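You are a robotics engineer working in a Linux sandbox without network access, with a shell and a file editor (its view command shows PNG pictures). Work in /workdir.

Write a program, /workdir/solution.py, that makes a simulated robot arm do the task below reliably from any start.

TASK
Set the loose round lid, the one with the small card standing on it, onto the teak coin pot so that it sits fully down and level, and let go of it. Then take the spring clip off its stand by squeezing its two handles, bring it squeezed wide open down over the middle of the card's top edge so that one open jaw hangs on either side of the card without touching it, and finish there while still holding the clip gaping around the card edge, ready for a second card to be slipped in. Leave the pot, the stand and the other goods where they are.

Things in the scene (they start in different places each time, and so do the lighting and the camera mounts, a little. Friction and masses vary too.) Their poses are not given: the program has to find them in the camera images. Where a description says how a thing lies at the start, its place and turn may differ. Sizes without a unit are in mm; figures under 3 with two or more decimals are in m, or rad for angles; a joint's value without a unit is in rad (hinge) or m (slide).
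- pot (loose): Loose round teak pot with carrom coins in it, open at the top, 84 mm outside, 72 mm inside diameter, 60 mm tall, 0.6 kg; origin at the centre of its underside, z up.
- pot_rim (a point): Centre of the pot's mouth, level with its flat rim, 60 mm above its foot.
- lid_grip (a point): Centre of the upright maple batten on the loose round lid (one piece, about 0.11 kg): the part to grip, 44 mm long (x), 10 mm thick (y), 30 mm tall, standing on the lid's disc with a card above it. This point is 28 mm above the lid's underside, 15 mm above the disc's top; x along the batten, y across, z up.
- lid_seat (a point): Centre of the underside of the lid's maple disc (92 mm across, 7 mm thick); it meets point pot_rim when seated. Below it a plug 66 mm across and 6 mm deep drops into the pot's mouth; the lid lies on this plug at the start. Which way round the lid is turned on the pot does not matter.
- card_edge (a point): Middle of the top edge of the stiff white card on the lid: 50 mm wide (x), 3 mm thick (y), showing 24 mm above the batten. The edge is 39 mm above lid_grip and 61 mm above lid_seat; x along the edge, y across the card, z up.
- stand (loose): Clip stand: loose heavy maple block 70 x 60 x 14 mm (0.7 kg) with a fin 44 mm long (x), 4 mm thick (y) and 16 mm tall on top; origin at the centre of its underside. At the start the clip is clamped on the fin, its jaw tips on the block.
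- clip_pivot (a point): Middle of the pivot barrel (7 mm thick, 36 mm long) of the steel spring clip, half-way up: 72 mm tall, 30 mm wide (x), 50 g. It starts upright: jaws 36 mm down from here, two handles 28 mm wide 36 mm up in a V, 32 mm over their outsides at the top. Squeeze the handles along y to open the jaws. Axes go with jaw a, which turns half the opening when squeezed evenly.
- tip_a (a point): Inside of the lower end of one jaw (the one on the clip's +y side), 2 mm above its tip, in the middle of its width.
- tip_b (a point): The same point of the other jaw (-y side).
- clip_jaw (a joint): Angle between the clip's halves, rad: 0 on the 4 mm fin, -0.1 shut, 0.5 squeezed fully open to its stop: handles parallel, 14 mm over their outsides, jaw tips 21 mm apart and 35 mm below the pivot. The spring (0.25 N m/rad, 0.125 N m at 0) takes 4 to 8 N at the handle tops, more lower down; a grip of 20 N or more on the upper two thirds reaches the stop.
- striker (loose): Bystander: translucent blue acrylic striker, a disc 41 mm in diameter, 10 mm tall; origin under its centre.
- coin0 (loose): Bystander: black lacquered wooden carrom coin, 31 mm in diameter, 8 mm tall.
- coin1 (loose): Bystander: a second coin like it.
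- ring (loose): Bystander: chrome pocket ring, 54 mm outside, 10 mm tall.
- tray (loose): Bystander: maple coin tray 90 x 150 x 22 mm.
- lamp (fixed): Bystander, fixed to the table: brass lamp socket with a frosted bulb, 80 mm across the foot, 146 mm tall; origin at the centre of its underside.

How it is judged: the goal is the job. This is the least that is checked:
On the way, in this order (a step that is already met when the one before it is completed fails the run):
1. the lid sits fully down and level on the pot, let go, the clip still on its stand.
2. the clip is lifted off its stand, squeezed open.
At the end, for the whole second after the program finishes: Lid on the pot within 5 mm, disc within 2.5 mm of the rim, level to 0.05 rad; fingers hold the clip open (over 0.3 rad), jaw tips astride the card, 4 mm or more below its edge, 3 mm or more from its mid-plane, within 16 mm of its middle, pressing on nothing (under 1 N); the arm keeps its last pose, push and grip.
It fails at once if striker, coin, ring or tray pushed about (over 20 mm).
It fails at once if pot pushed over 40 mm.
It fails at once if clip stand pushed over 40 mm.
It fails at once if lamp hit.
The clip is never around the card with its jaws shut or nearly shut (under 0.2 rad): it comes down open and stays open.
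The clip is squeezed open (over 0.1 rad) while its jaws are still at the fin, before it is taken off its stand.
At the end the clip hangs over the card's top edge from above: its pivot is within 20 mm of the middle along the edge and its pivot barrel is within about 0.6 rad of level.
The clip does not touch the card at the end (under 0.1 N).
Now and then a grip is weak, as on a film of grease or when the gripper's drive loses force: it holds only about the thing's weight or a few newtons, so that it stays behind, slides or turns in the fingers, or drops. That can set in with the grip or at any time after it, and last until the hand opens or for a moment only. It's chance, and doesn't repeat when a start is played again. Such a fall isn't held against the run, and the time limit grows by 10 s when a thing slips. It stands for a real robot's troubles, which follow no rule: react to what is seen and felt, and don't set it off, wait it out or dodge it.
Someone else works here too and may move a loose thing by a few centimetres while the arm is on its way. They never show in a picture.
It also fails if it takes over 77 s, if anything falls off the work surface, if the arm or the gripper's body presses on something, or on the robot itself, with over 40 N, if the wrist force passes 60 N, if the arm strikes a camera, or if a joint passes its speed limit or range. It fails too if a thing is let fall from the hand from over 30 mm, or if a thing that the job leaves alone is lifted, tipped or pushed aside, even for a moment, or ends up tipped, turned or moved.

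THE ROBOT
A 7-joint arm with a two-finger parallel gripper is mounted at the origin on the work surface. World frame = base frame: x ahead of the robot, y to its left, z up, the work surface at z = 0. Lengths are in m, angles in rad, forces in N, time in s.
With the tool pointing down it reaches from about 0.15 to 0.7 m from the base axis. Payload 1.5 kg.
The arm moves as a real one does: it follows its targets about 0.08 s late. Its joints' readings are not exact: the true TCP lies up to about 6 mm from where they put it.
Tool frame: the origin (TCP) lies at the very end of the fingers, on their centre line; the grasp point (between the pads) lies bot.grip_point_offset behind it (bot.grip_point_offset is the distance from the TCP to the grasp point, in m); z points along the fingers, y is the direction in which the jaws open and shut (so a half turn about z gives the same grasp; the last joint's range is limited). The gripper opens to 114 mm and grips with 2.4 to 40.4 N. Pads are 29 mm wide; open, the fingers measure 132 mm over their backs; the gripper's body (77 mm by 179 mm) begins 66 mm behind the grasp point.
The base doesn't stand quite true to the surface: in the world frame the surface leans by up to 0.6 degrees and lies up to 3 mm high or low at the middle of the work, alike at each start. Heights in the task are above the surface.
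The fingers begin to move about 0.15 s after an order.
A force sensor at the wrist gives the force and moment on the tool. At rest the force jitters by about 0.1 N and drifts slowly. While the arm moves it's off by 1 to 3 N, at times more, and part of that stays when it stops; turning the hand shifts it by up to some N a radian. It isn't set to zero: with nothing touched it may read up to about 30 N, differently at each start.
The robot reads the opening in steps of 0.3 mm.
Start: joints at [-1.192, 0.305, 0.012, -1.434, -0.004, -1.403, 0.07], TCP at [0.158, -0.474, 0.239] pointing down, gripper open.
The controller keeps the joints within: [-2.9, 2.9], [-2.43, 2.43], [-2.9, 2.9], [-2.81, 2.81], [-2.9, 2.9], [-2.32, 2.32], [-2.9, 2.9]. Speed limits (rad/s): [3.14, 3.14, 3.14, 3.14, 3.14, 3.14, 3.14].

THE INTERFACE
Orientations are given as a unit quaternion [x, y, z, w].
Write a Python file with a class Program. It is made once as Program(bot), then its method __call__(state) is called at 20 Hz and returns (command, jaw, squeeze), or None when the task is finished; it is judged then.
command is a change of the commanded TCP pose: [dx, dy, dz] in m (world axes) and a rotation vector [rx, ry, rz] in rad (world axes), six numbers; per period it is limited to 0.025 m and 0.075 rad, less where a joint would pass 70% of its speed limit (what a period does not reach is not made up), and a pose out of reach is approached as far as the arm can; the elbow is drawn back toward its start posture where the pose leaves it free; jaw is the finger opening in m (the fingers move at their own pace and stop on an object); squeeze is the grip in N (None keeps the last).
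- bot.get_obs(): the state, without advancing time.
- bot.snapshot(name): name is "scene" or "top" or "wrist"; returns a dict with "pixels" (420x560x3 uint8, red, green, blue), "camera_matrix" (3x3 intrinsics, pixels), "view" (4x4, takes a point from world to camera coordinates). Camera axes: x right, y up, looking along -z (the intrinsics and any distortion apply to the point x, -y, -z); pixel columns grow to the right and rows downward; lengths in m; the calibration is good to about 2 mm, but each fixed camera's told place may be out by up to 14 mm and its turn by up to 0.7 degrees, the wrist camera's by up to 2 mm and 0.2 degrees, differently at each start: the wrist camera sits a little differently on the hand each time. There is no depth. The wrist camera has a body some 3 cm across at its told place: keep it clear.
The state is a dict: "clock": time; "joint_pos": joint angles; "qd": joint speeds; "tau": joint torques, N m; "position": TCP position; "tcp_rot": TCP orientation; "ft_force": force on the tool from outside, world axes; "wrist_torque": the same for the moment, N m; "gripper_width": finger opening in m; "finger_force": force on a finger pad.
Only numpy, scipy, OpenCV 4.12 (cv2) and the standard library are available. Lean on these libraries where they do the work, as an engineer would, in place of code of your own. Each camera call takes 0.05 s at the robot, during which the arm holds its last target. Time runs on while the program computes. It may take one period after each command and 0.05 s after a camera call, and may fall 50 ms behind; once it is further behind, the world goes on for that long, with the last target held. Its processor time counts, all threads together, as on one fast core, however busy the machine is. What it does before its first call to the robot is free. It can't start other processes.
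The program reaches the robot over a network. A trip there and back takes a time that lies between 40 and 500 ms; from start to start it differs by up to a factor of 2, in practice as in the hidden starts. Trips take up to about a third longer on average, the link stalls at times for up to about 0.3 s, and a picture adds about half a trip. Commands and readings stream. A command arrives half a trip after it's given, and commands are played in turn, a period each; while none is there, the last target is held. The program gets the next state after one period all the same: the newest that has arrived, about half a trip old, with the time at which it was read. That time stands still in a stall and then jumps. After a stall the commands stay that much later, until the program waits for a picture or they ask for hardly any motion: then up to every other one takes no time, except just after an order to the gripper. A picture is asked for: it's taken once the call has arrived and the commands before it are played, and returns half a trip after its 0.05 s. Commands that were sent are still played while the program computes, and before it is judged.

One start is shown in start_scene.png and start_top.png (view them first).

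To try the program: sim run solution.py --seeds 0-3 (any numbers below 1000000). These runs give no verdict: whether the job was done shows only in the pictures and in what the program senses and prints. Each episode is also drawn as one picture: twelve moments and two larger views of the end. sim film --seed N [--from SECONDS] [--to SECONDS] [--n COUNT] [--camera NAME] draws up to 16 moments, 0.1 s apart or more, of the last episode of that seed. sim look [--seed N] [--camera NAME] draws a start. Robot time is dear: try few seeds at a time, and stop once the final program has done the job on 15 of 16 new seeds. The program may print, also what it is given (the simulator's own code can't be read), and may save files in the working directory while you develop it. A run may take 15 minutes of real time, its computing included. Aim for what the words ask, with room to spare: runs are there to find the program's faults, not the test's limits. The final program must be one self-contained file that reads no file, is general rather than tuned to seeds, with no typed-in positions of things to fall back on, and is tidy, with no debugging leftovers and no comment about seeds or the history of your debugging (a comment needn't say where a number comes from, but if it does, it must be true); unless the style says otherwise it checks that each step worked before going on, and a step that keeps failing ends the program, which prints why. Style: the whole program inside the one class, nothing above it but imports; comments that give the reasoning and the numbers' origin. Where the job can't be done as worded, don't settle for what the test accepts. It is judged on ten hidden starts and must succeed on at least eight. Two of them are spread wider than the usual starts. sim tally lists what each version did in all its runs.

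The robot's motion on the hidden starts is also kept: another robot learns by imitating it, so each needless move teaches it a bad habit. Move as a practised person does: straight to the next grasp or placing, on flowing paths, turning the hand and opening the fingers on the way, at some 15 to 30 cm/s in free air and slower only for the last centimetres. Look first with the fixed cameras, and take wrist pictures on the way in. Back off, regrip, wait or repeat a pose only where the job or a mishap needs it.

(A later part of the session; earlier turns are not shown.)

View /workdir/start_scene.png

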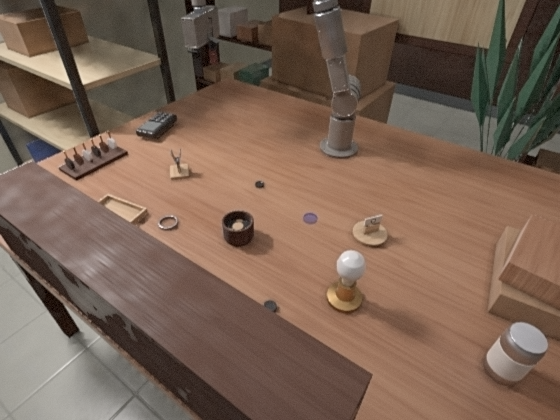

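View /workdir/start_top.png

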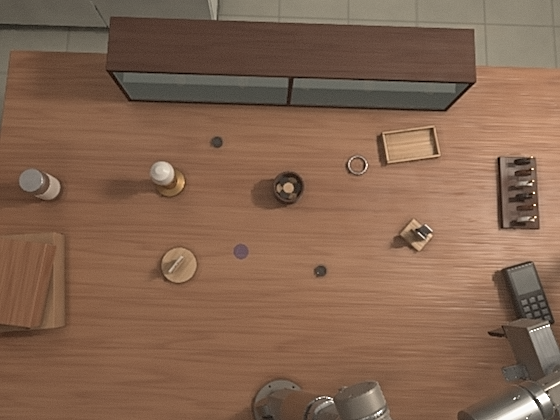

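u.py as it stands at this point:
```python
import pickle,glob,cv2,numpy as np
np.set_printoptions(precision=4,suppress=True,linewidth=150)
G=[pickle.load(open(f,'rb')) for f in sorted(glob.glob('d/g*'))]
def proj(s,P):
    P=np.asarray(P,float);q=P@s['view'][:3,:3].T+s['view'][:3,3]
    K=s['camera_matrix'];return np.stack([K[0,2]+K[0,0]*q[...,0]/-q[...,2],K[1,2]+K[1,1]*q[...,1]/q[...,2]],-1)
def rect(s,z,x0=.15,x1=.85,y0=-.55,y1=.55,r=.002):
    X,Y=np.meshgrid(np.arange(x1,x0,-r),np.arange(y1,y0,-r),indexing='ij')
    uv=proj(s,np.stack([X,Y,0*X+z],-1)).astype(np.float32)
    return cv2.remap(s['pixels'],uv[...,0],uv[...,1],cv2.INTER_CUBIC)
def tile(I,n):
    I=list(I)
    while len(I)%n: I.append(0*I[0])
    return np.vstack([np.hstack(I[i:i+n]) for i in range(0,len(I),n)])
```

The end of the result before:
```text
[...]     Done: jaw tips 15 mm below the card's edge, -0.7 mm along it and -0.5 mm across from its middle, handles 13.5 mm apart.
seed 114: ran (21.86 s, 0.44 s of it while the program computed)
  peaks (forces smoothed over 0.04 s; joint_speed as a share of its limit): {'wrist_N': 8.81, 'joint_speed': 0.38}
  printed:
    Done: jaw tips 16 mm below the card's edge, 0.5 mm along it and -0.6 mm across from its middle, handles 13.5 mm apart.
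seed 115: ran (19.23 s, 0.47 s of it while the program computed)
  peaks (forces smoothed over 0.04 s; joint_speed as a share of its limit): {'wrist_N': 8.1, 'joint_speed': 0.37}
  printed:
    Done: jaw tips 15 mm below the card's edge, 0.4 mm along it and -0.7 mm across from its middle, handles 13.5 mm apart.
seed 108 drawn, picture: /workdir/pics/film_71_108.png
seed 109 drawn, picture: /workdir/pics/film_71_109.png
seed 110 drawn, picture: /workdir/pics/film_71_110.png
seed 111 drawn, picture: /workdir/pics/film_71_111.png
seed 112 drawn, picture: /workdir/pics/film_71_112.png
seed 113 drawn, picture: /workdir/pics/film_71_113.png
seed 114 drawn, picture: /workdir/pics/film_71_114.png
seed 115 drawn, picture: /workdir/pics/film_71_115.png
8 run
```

```bash
cd /workdir; python3 -c "
from u import *
F=sorted(glob.glob('pics/film_63_*')+glob.glob('pics/film_71_*'),key=lambda f:f[-7:])
cv2.imwrite('m.png',tile([cv2.resize(cv2.imread(f)[795:1035,140:380],None,fx=1.7,fy=1.7,interpolation=cv2.INTER_CUBIC) for f in F],4))
cv2.imwrite('m2.png',tile([cv2.imread(f)[735:1025,680:1130] for f in F],4))"; sim film --seed 107 --from 19.2 --to 19.3 --n 1 --camera scene; sim tally solution.py
```

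View /workdir/m.png

View /workdir/pics/film_63_107.png

```text
picture: /workdir/pics/part_2_107.png
versions 1-1: 2 runs
version 2, grab.py: 24 runs, on seeds 0-23; peak wrist force 0 N, highest fall 0 mm, largest shift of a thing to be left alone 0 mm
version 3, survey.py: 4 runs, on seeds 5-7,21; peak wrist force 4 N, highest fall 0 mm, largest shift of a thing to be left alone 0 mm
version 4, dbg.py: 3 runs, on seeds 0-2; peak wrist force 46 N, highest fall 0 mm, largest shift of a thing to be left alone 24 mm
version 5, dbg.py: 8 runs, on seeds 1-8; peak wrist force 15 N, highest fall 0 mm, largest shift of a thing to be left alone 0 mm
version 6, dbg.py: 8 runs, on seeds 9-16; peak wrist force 11 N, highest fall 0 mm, largest shift of a thing to be left alone 0 mm
version 7, inj_liddrop.py: 1 runs, on seeds 14; peak wrist force 8 N, highest fall 113 mm, largest shift of a thing to be left alone 0 mm
version 8, inj_clipsag.py: 1 runs, on seeds 17; peak wrist force 11 N, highest fall 0 mm, largest shift of a thing to be left alone 0 mm
version 9, inj_lift.py: 1 runs, on seeds 18; peak wrist force 10 N, highest fall 0 mm, largest shift of a thing to be left alone 0 mm
version 10, inj_miss.py: 1 runs, on seeds 19; peak wrist force 12 N, highest fall 0 mm, largest shift of a thing to be left alone 0 mm
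version 11, inj_lean.py: 1 runs, on seeds 20; peak wrist force 9 N, highest fall 0 mm, largest shift of a thing to be left alone 0 mm
version 12, inj_behind.py: 1 runs, on seeds 21; peak wrist force 5 N, highest fall 7 mm, largest shift of a thing to be left alone 0 mm
version 13, solution.py as it stands: 16 runs, on seeds 100-115; peak wrist force 12 N, highest fall 0 mm, largest shift of a thing to be left alone 12 mm
```

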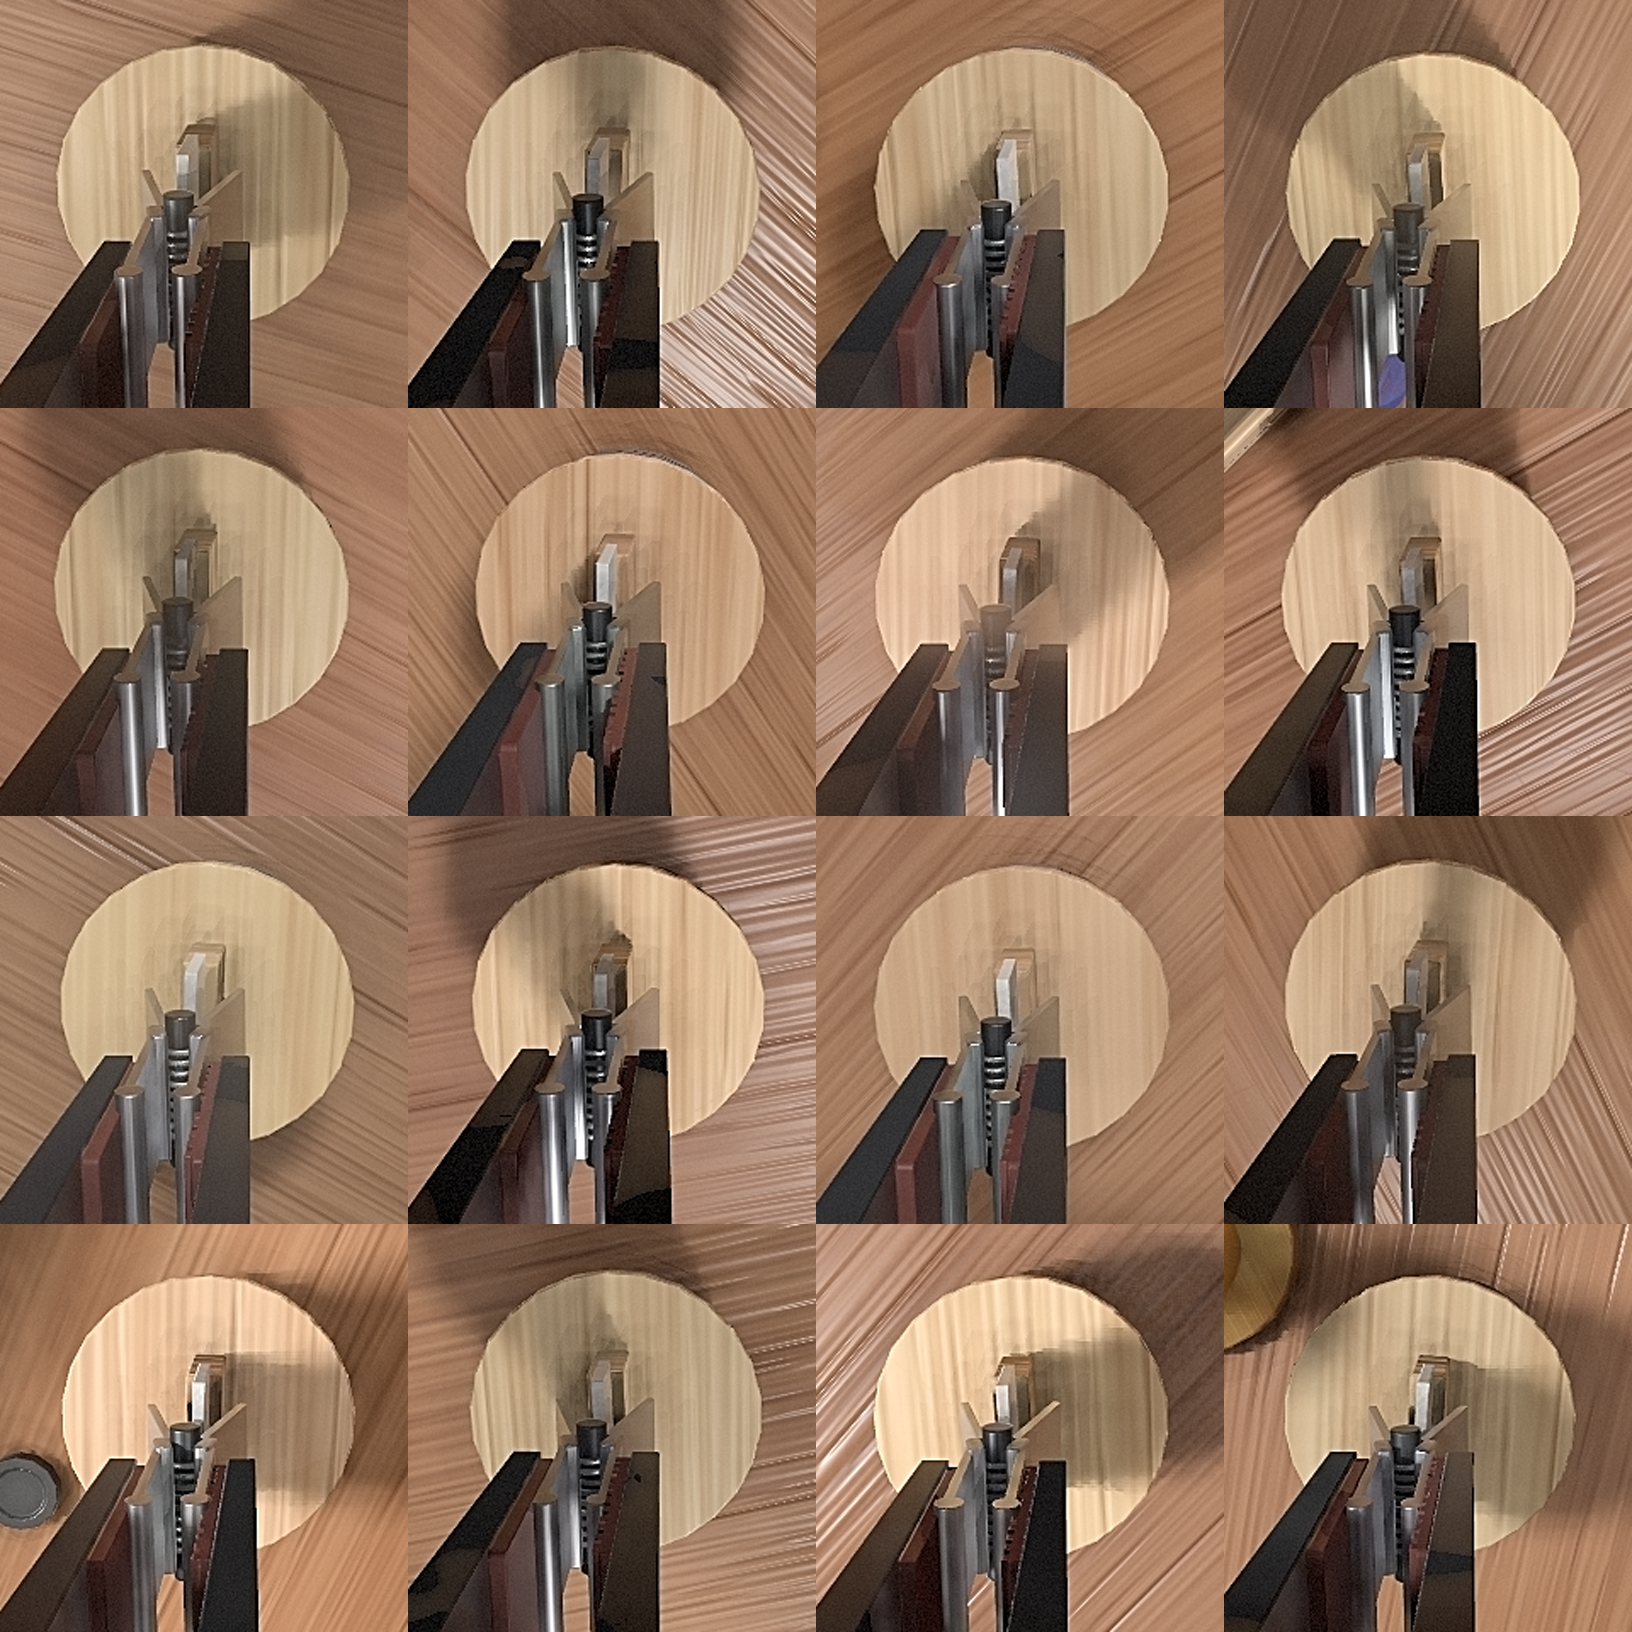

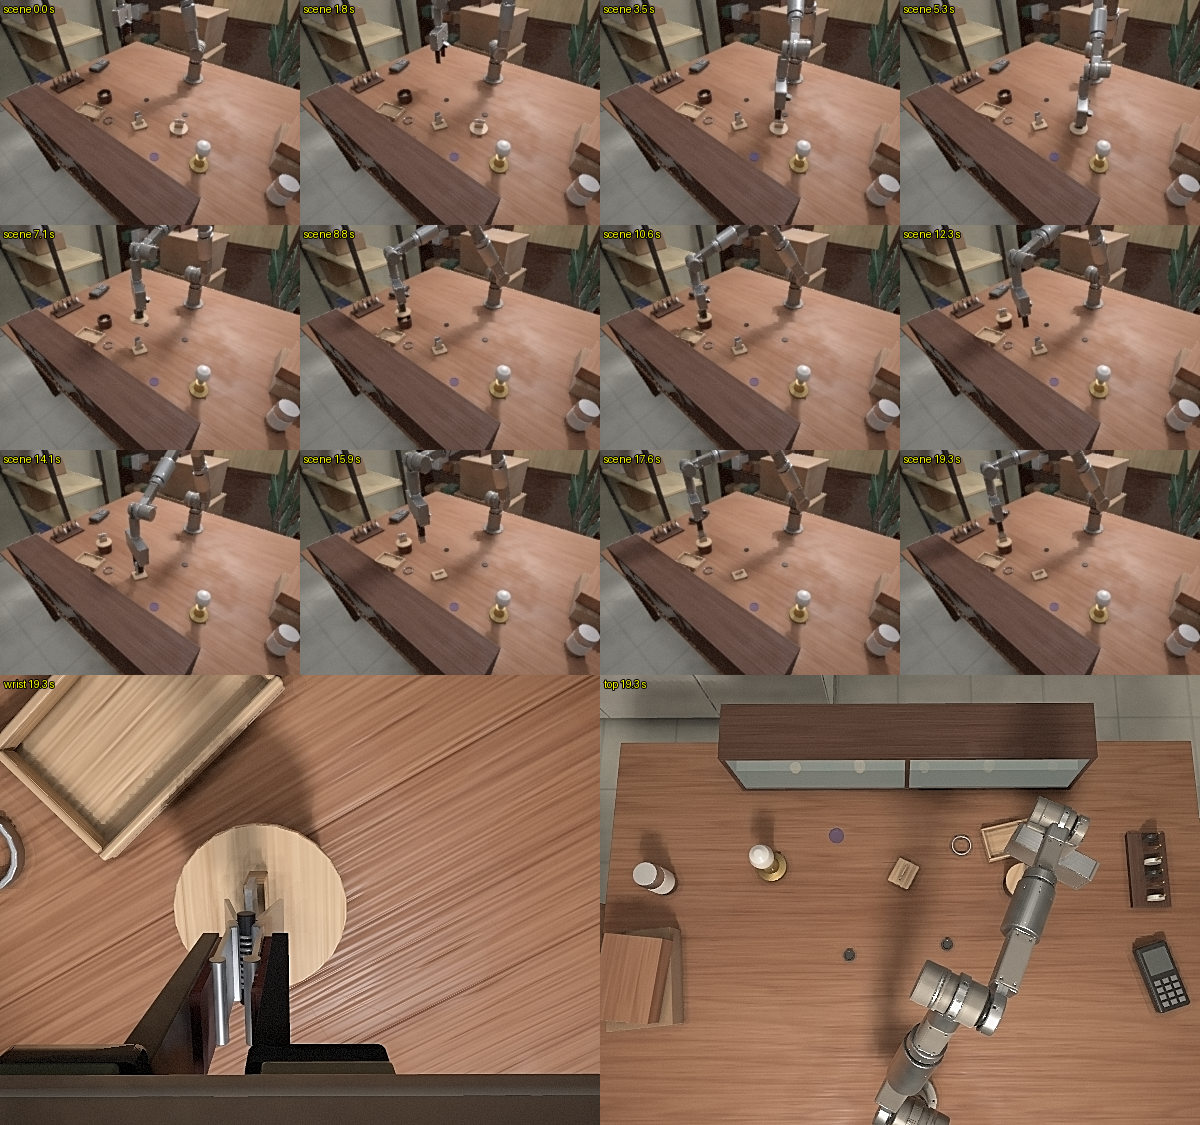

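```bash
cd /workdir; for s in $(seq 100 115); do sim film --seed $s --from 0 --to 30 --n 2 --camera top; done; python3 -c "
from u import *
F=sorted(glob.glob('pics/part_*_1[01]?.png'),key=lambda f:f[-7:]);print(F,[cv2.imread(f).shape for f in F])"
```

```text
picture: /workdir/pics/part_3_100.png
picture: /workdir/pics/part_4_101.png
picture: /workdir/pics/part_5_102.png
picture: /workdir/pics/part_6_103.png
picture: /workdir/pics/part_7_104.png
picture: /workdir/pics/part_8_105.png
picture: /workdir/pics/part_9_106.png
picture: /workdir/pics/part_10_107.png
picture: /workdir/pics/part_11_108.png
picture: /workdir/pics/part_12_109.png
picture: /workdir/pics/part_13_110.png
picture: /workdir/pics/part_14_111.png
picture: /workdir/pics/part_15_112.png
picture: /workdir/pics/part_16_113.png
picture: /workdir/pics/part_17_114.png
picture: /workdir/pics/part_18_115.png
['pics/part_3_100.png', 'pics/part_4_101.png', 'pics/part_5_102.png', 'pics/part_6_103.png', 'pics/part_7_104.png', 'pics/part_8_105.png', 'pics/part_9_106.png', 'pics/part_2_107.png', 'pics/part_10_107.png', 'pics/part_11_108.png', 'pics/part_12_109.png', 'pics/part_13_110.png', 'pics/part_14_111.png', 'pics/part_15_112.png', 'pics/part_16_113.png', 'pics/part_17_114.png', 'pics/part_18_115.png'] [(450, 1200, 3), (450, 1200, 3), (450, 1200, 3), (450, 1200, 3), (450, 1200, 3), (450, 1200, 3), (450, 1200, 3), (450, 1200, 3), (450, 1200, 3), (450, 1200, 3), (450, 1200, 3), (450, 1200, 3), (450, 1200, 3), (450, 1200, 3), (450, 1200, 3), (450, 1200, 3), (450, 1200, 3)]
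```

```bash
cd /workdir; rm pics/part_2_107.png; python3 -c "
from u import *
F=sorted(glob.glob('pics/part_*_1[01]?.png'),key=lambda f:f[-7:]);T=[]
for f in F:
    a=cv2.imread(f);A=a[90:340,90:530,2];B=a[90:340,690:1130,2];m=np.dstack([A,A,B]).copy();cv2.putText(m,f[-7:-4],(5,20),0,.7,(0,255,255),2);T.append(m)
cv2.imwrite('m.png',tile(T,4))"
```

View /workdir/m.png

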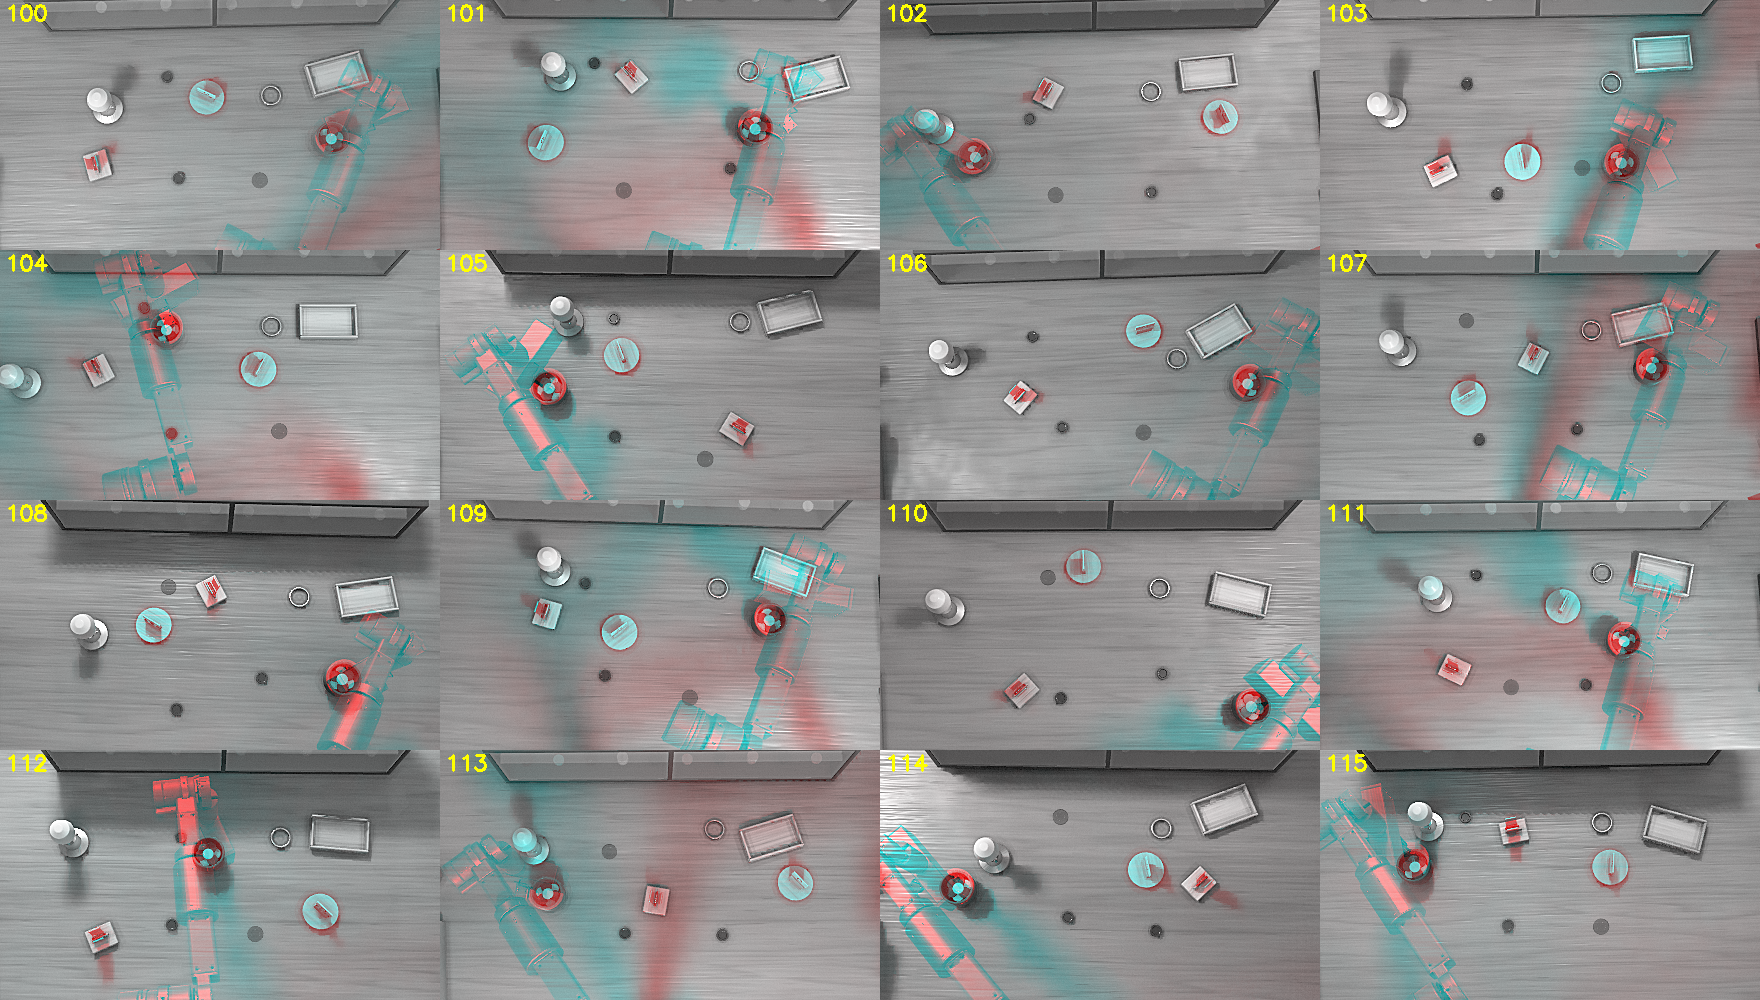

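```bash
cd /workdir; mkdir -p pics/top; mv pics/part_*_1[01]?.png pics/top/; for s in $(seq 100 115); do sim film --seed $s --from 0 --to 30 --n 2 --camera scene >/dev/null; done; python3 -c "
from u import *
F=sorted(glob.glob('pics/part_*_1[01]?.png'),key=lambda f:f[-7:]);T=[]
for f in F:
    a=cv2.imread(f);A=a[120:370,90:530,2];B=a[120:370,690:1130,2];m=np.dstack([A,A,B]).copy();cv2.putText(m,f[-7:-4],(5,20),0,.7,(0,255,255),2);T.append(m)
cv2.imwrite('m.png',tile(T,4))"
```

View /workdir/m.png

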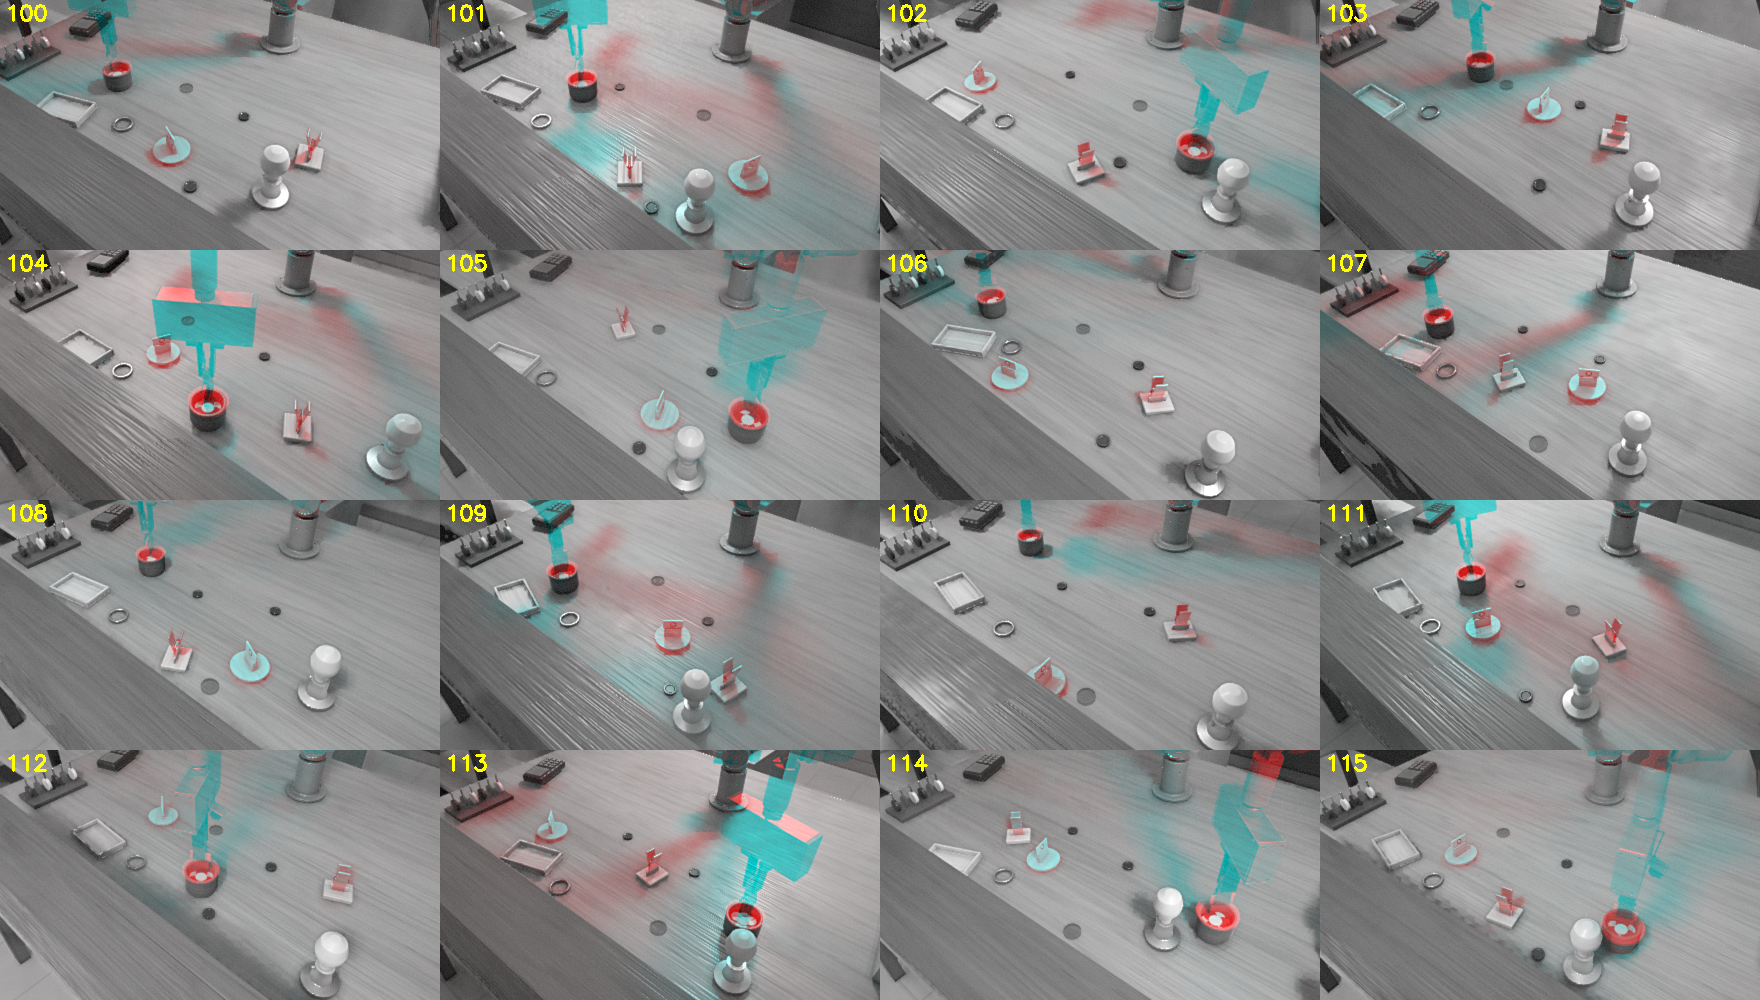

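```bash
cd /workdir; sim film --seed 115 --from 6 --to 13.5 --n 16 --camera wrist; sim film --seed 115 --from 6 --to 13.5 --n 16 --camera scene
```

```text
picture: /workdir/pics/part_18_115.png
picture: /workdir/pics/part_19_115.png
```

View /workdir/pics/part_18_115.png

View /workdir/pics/part_19_115.png

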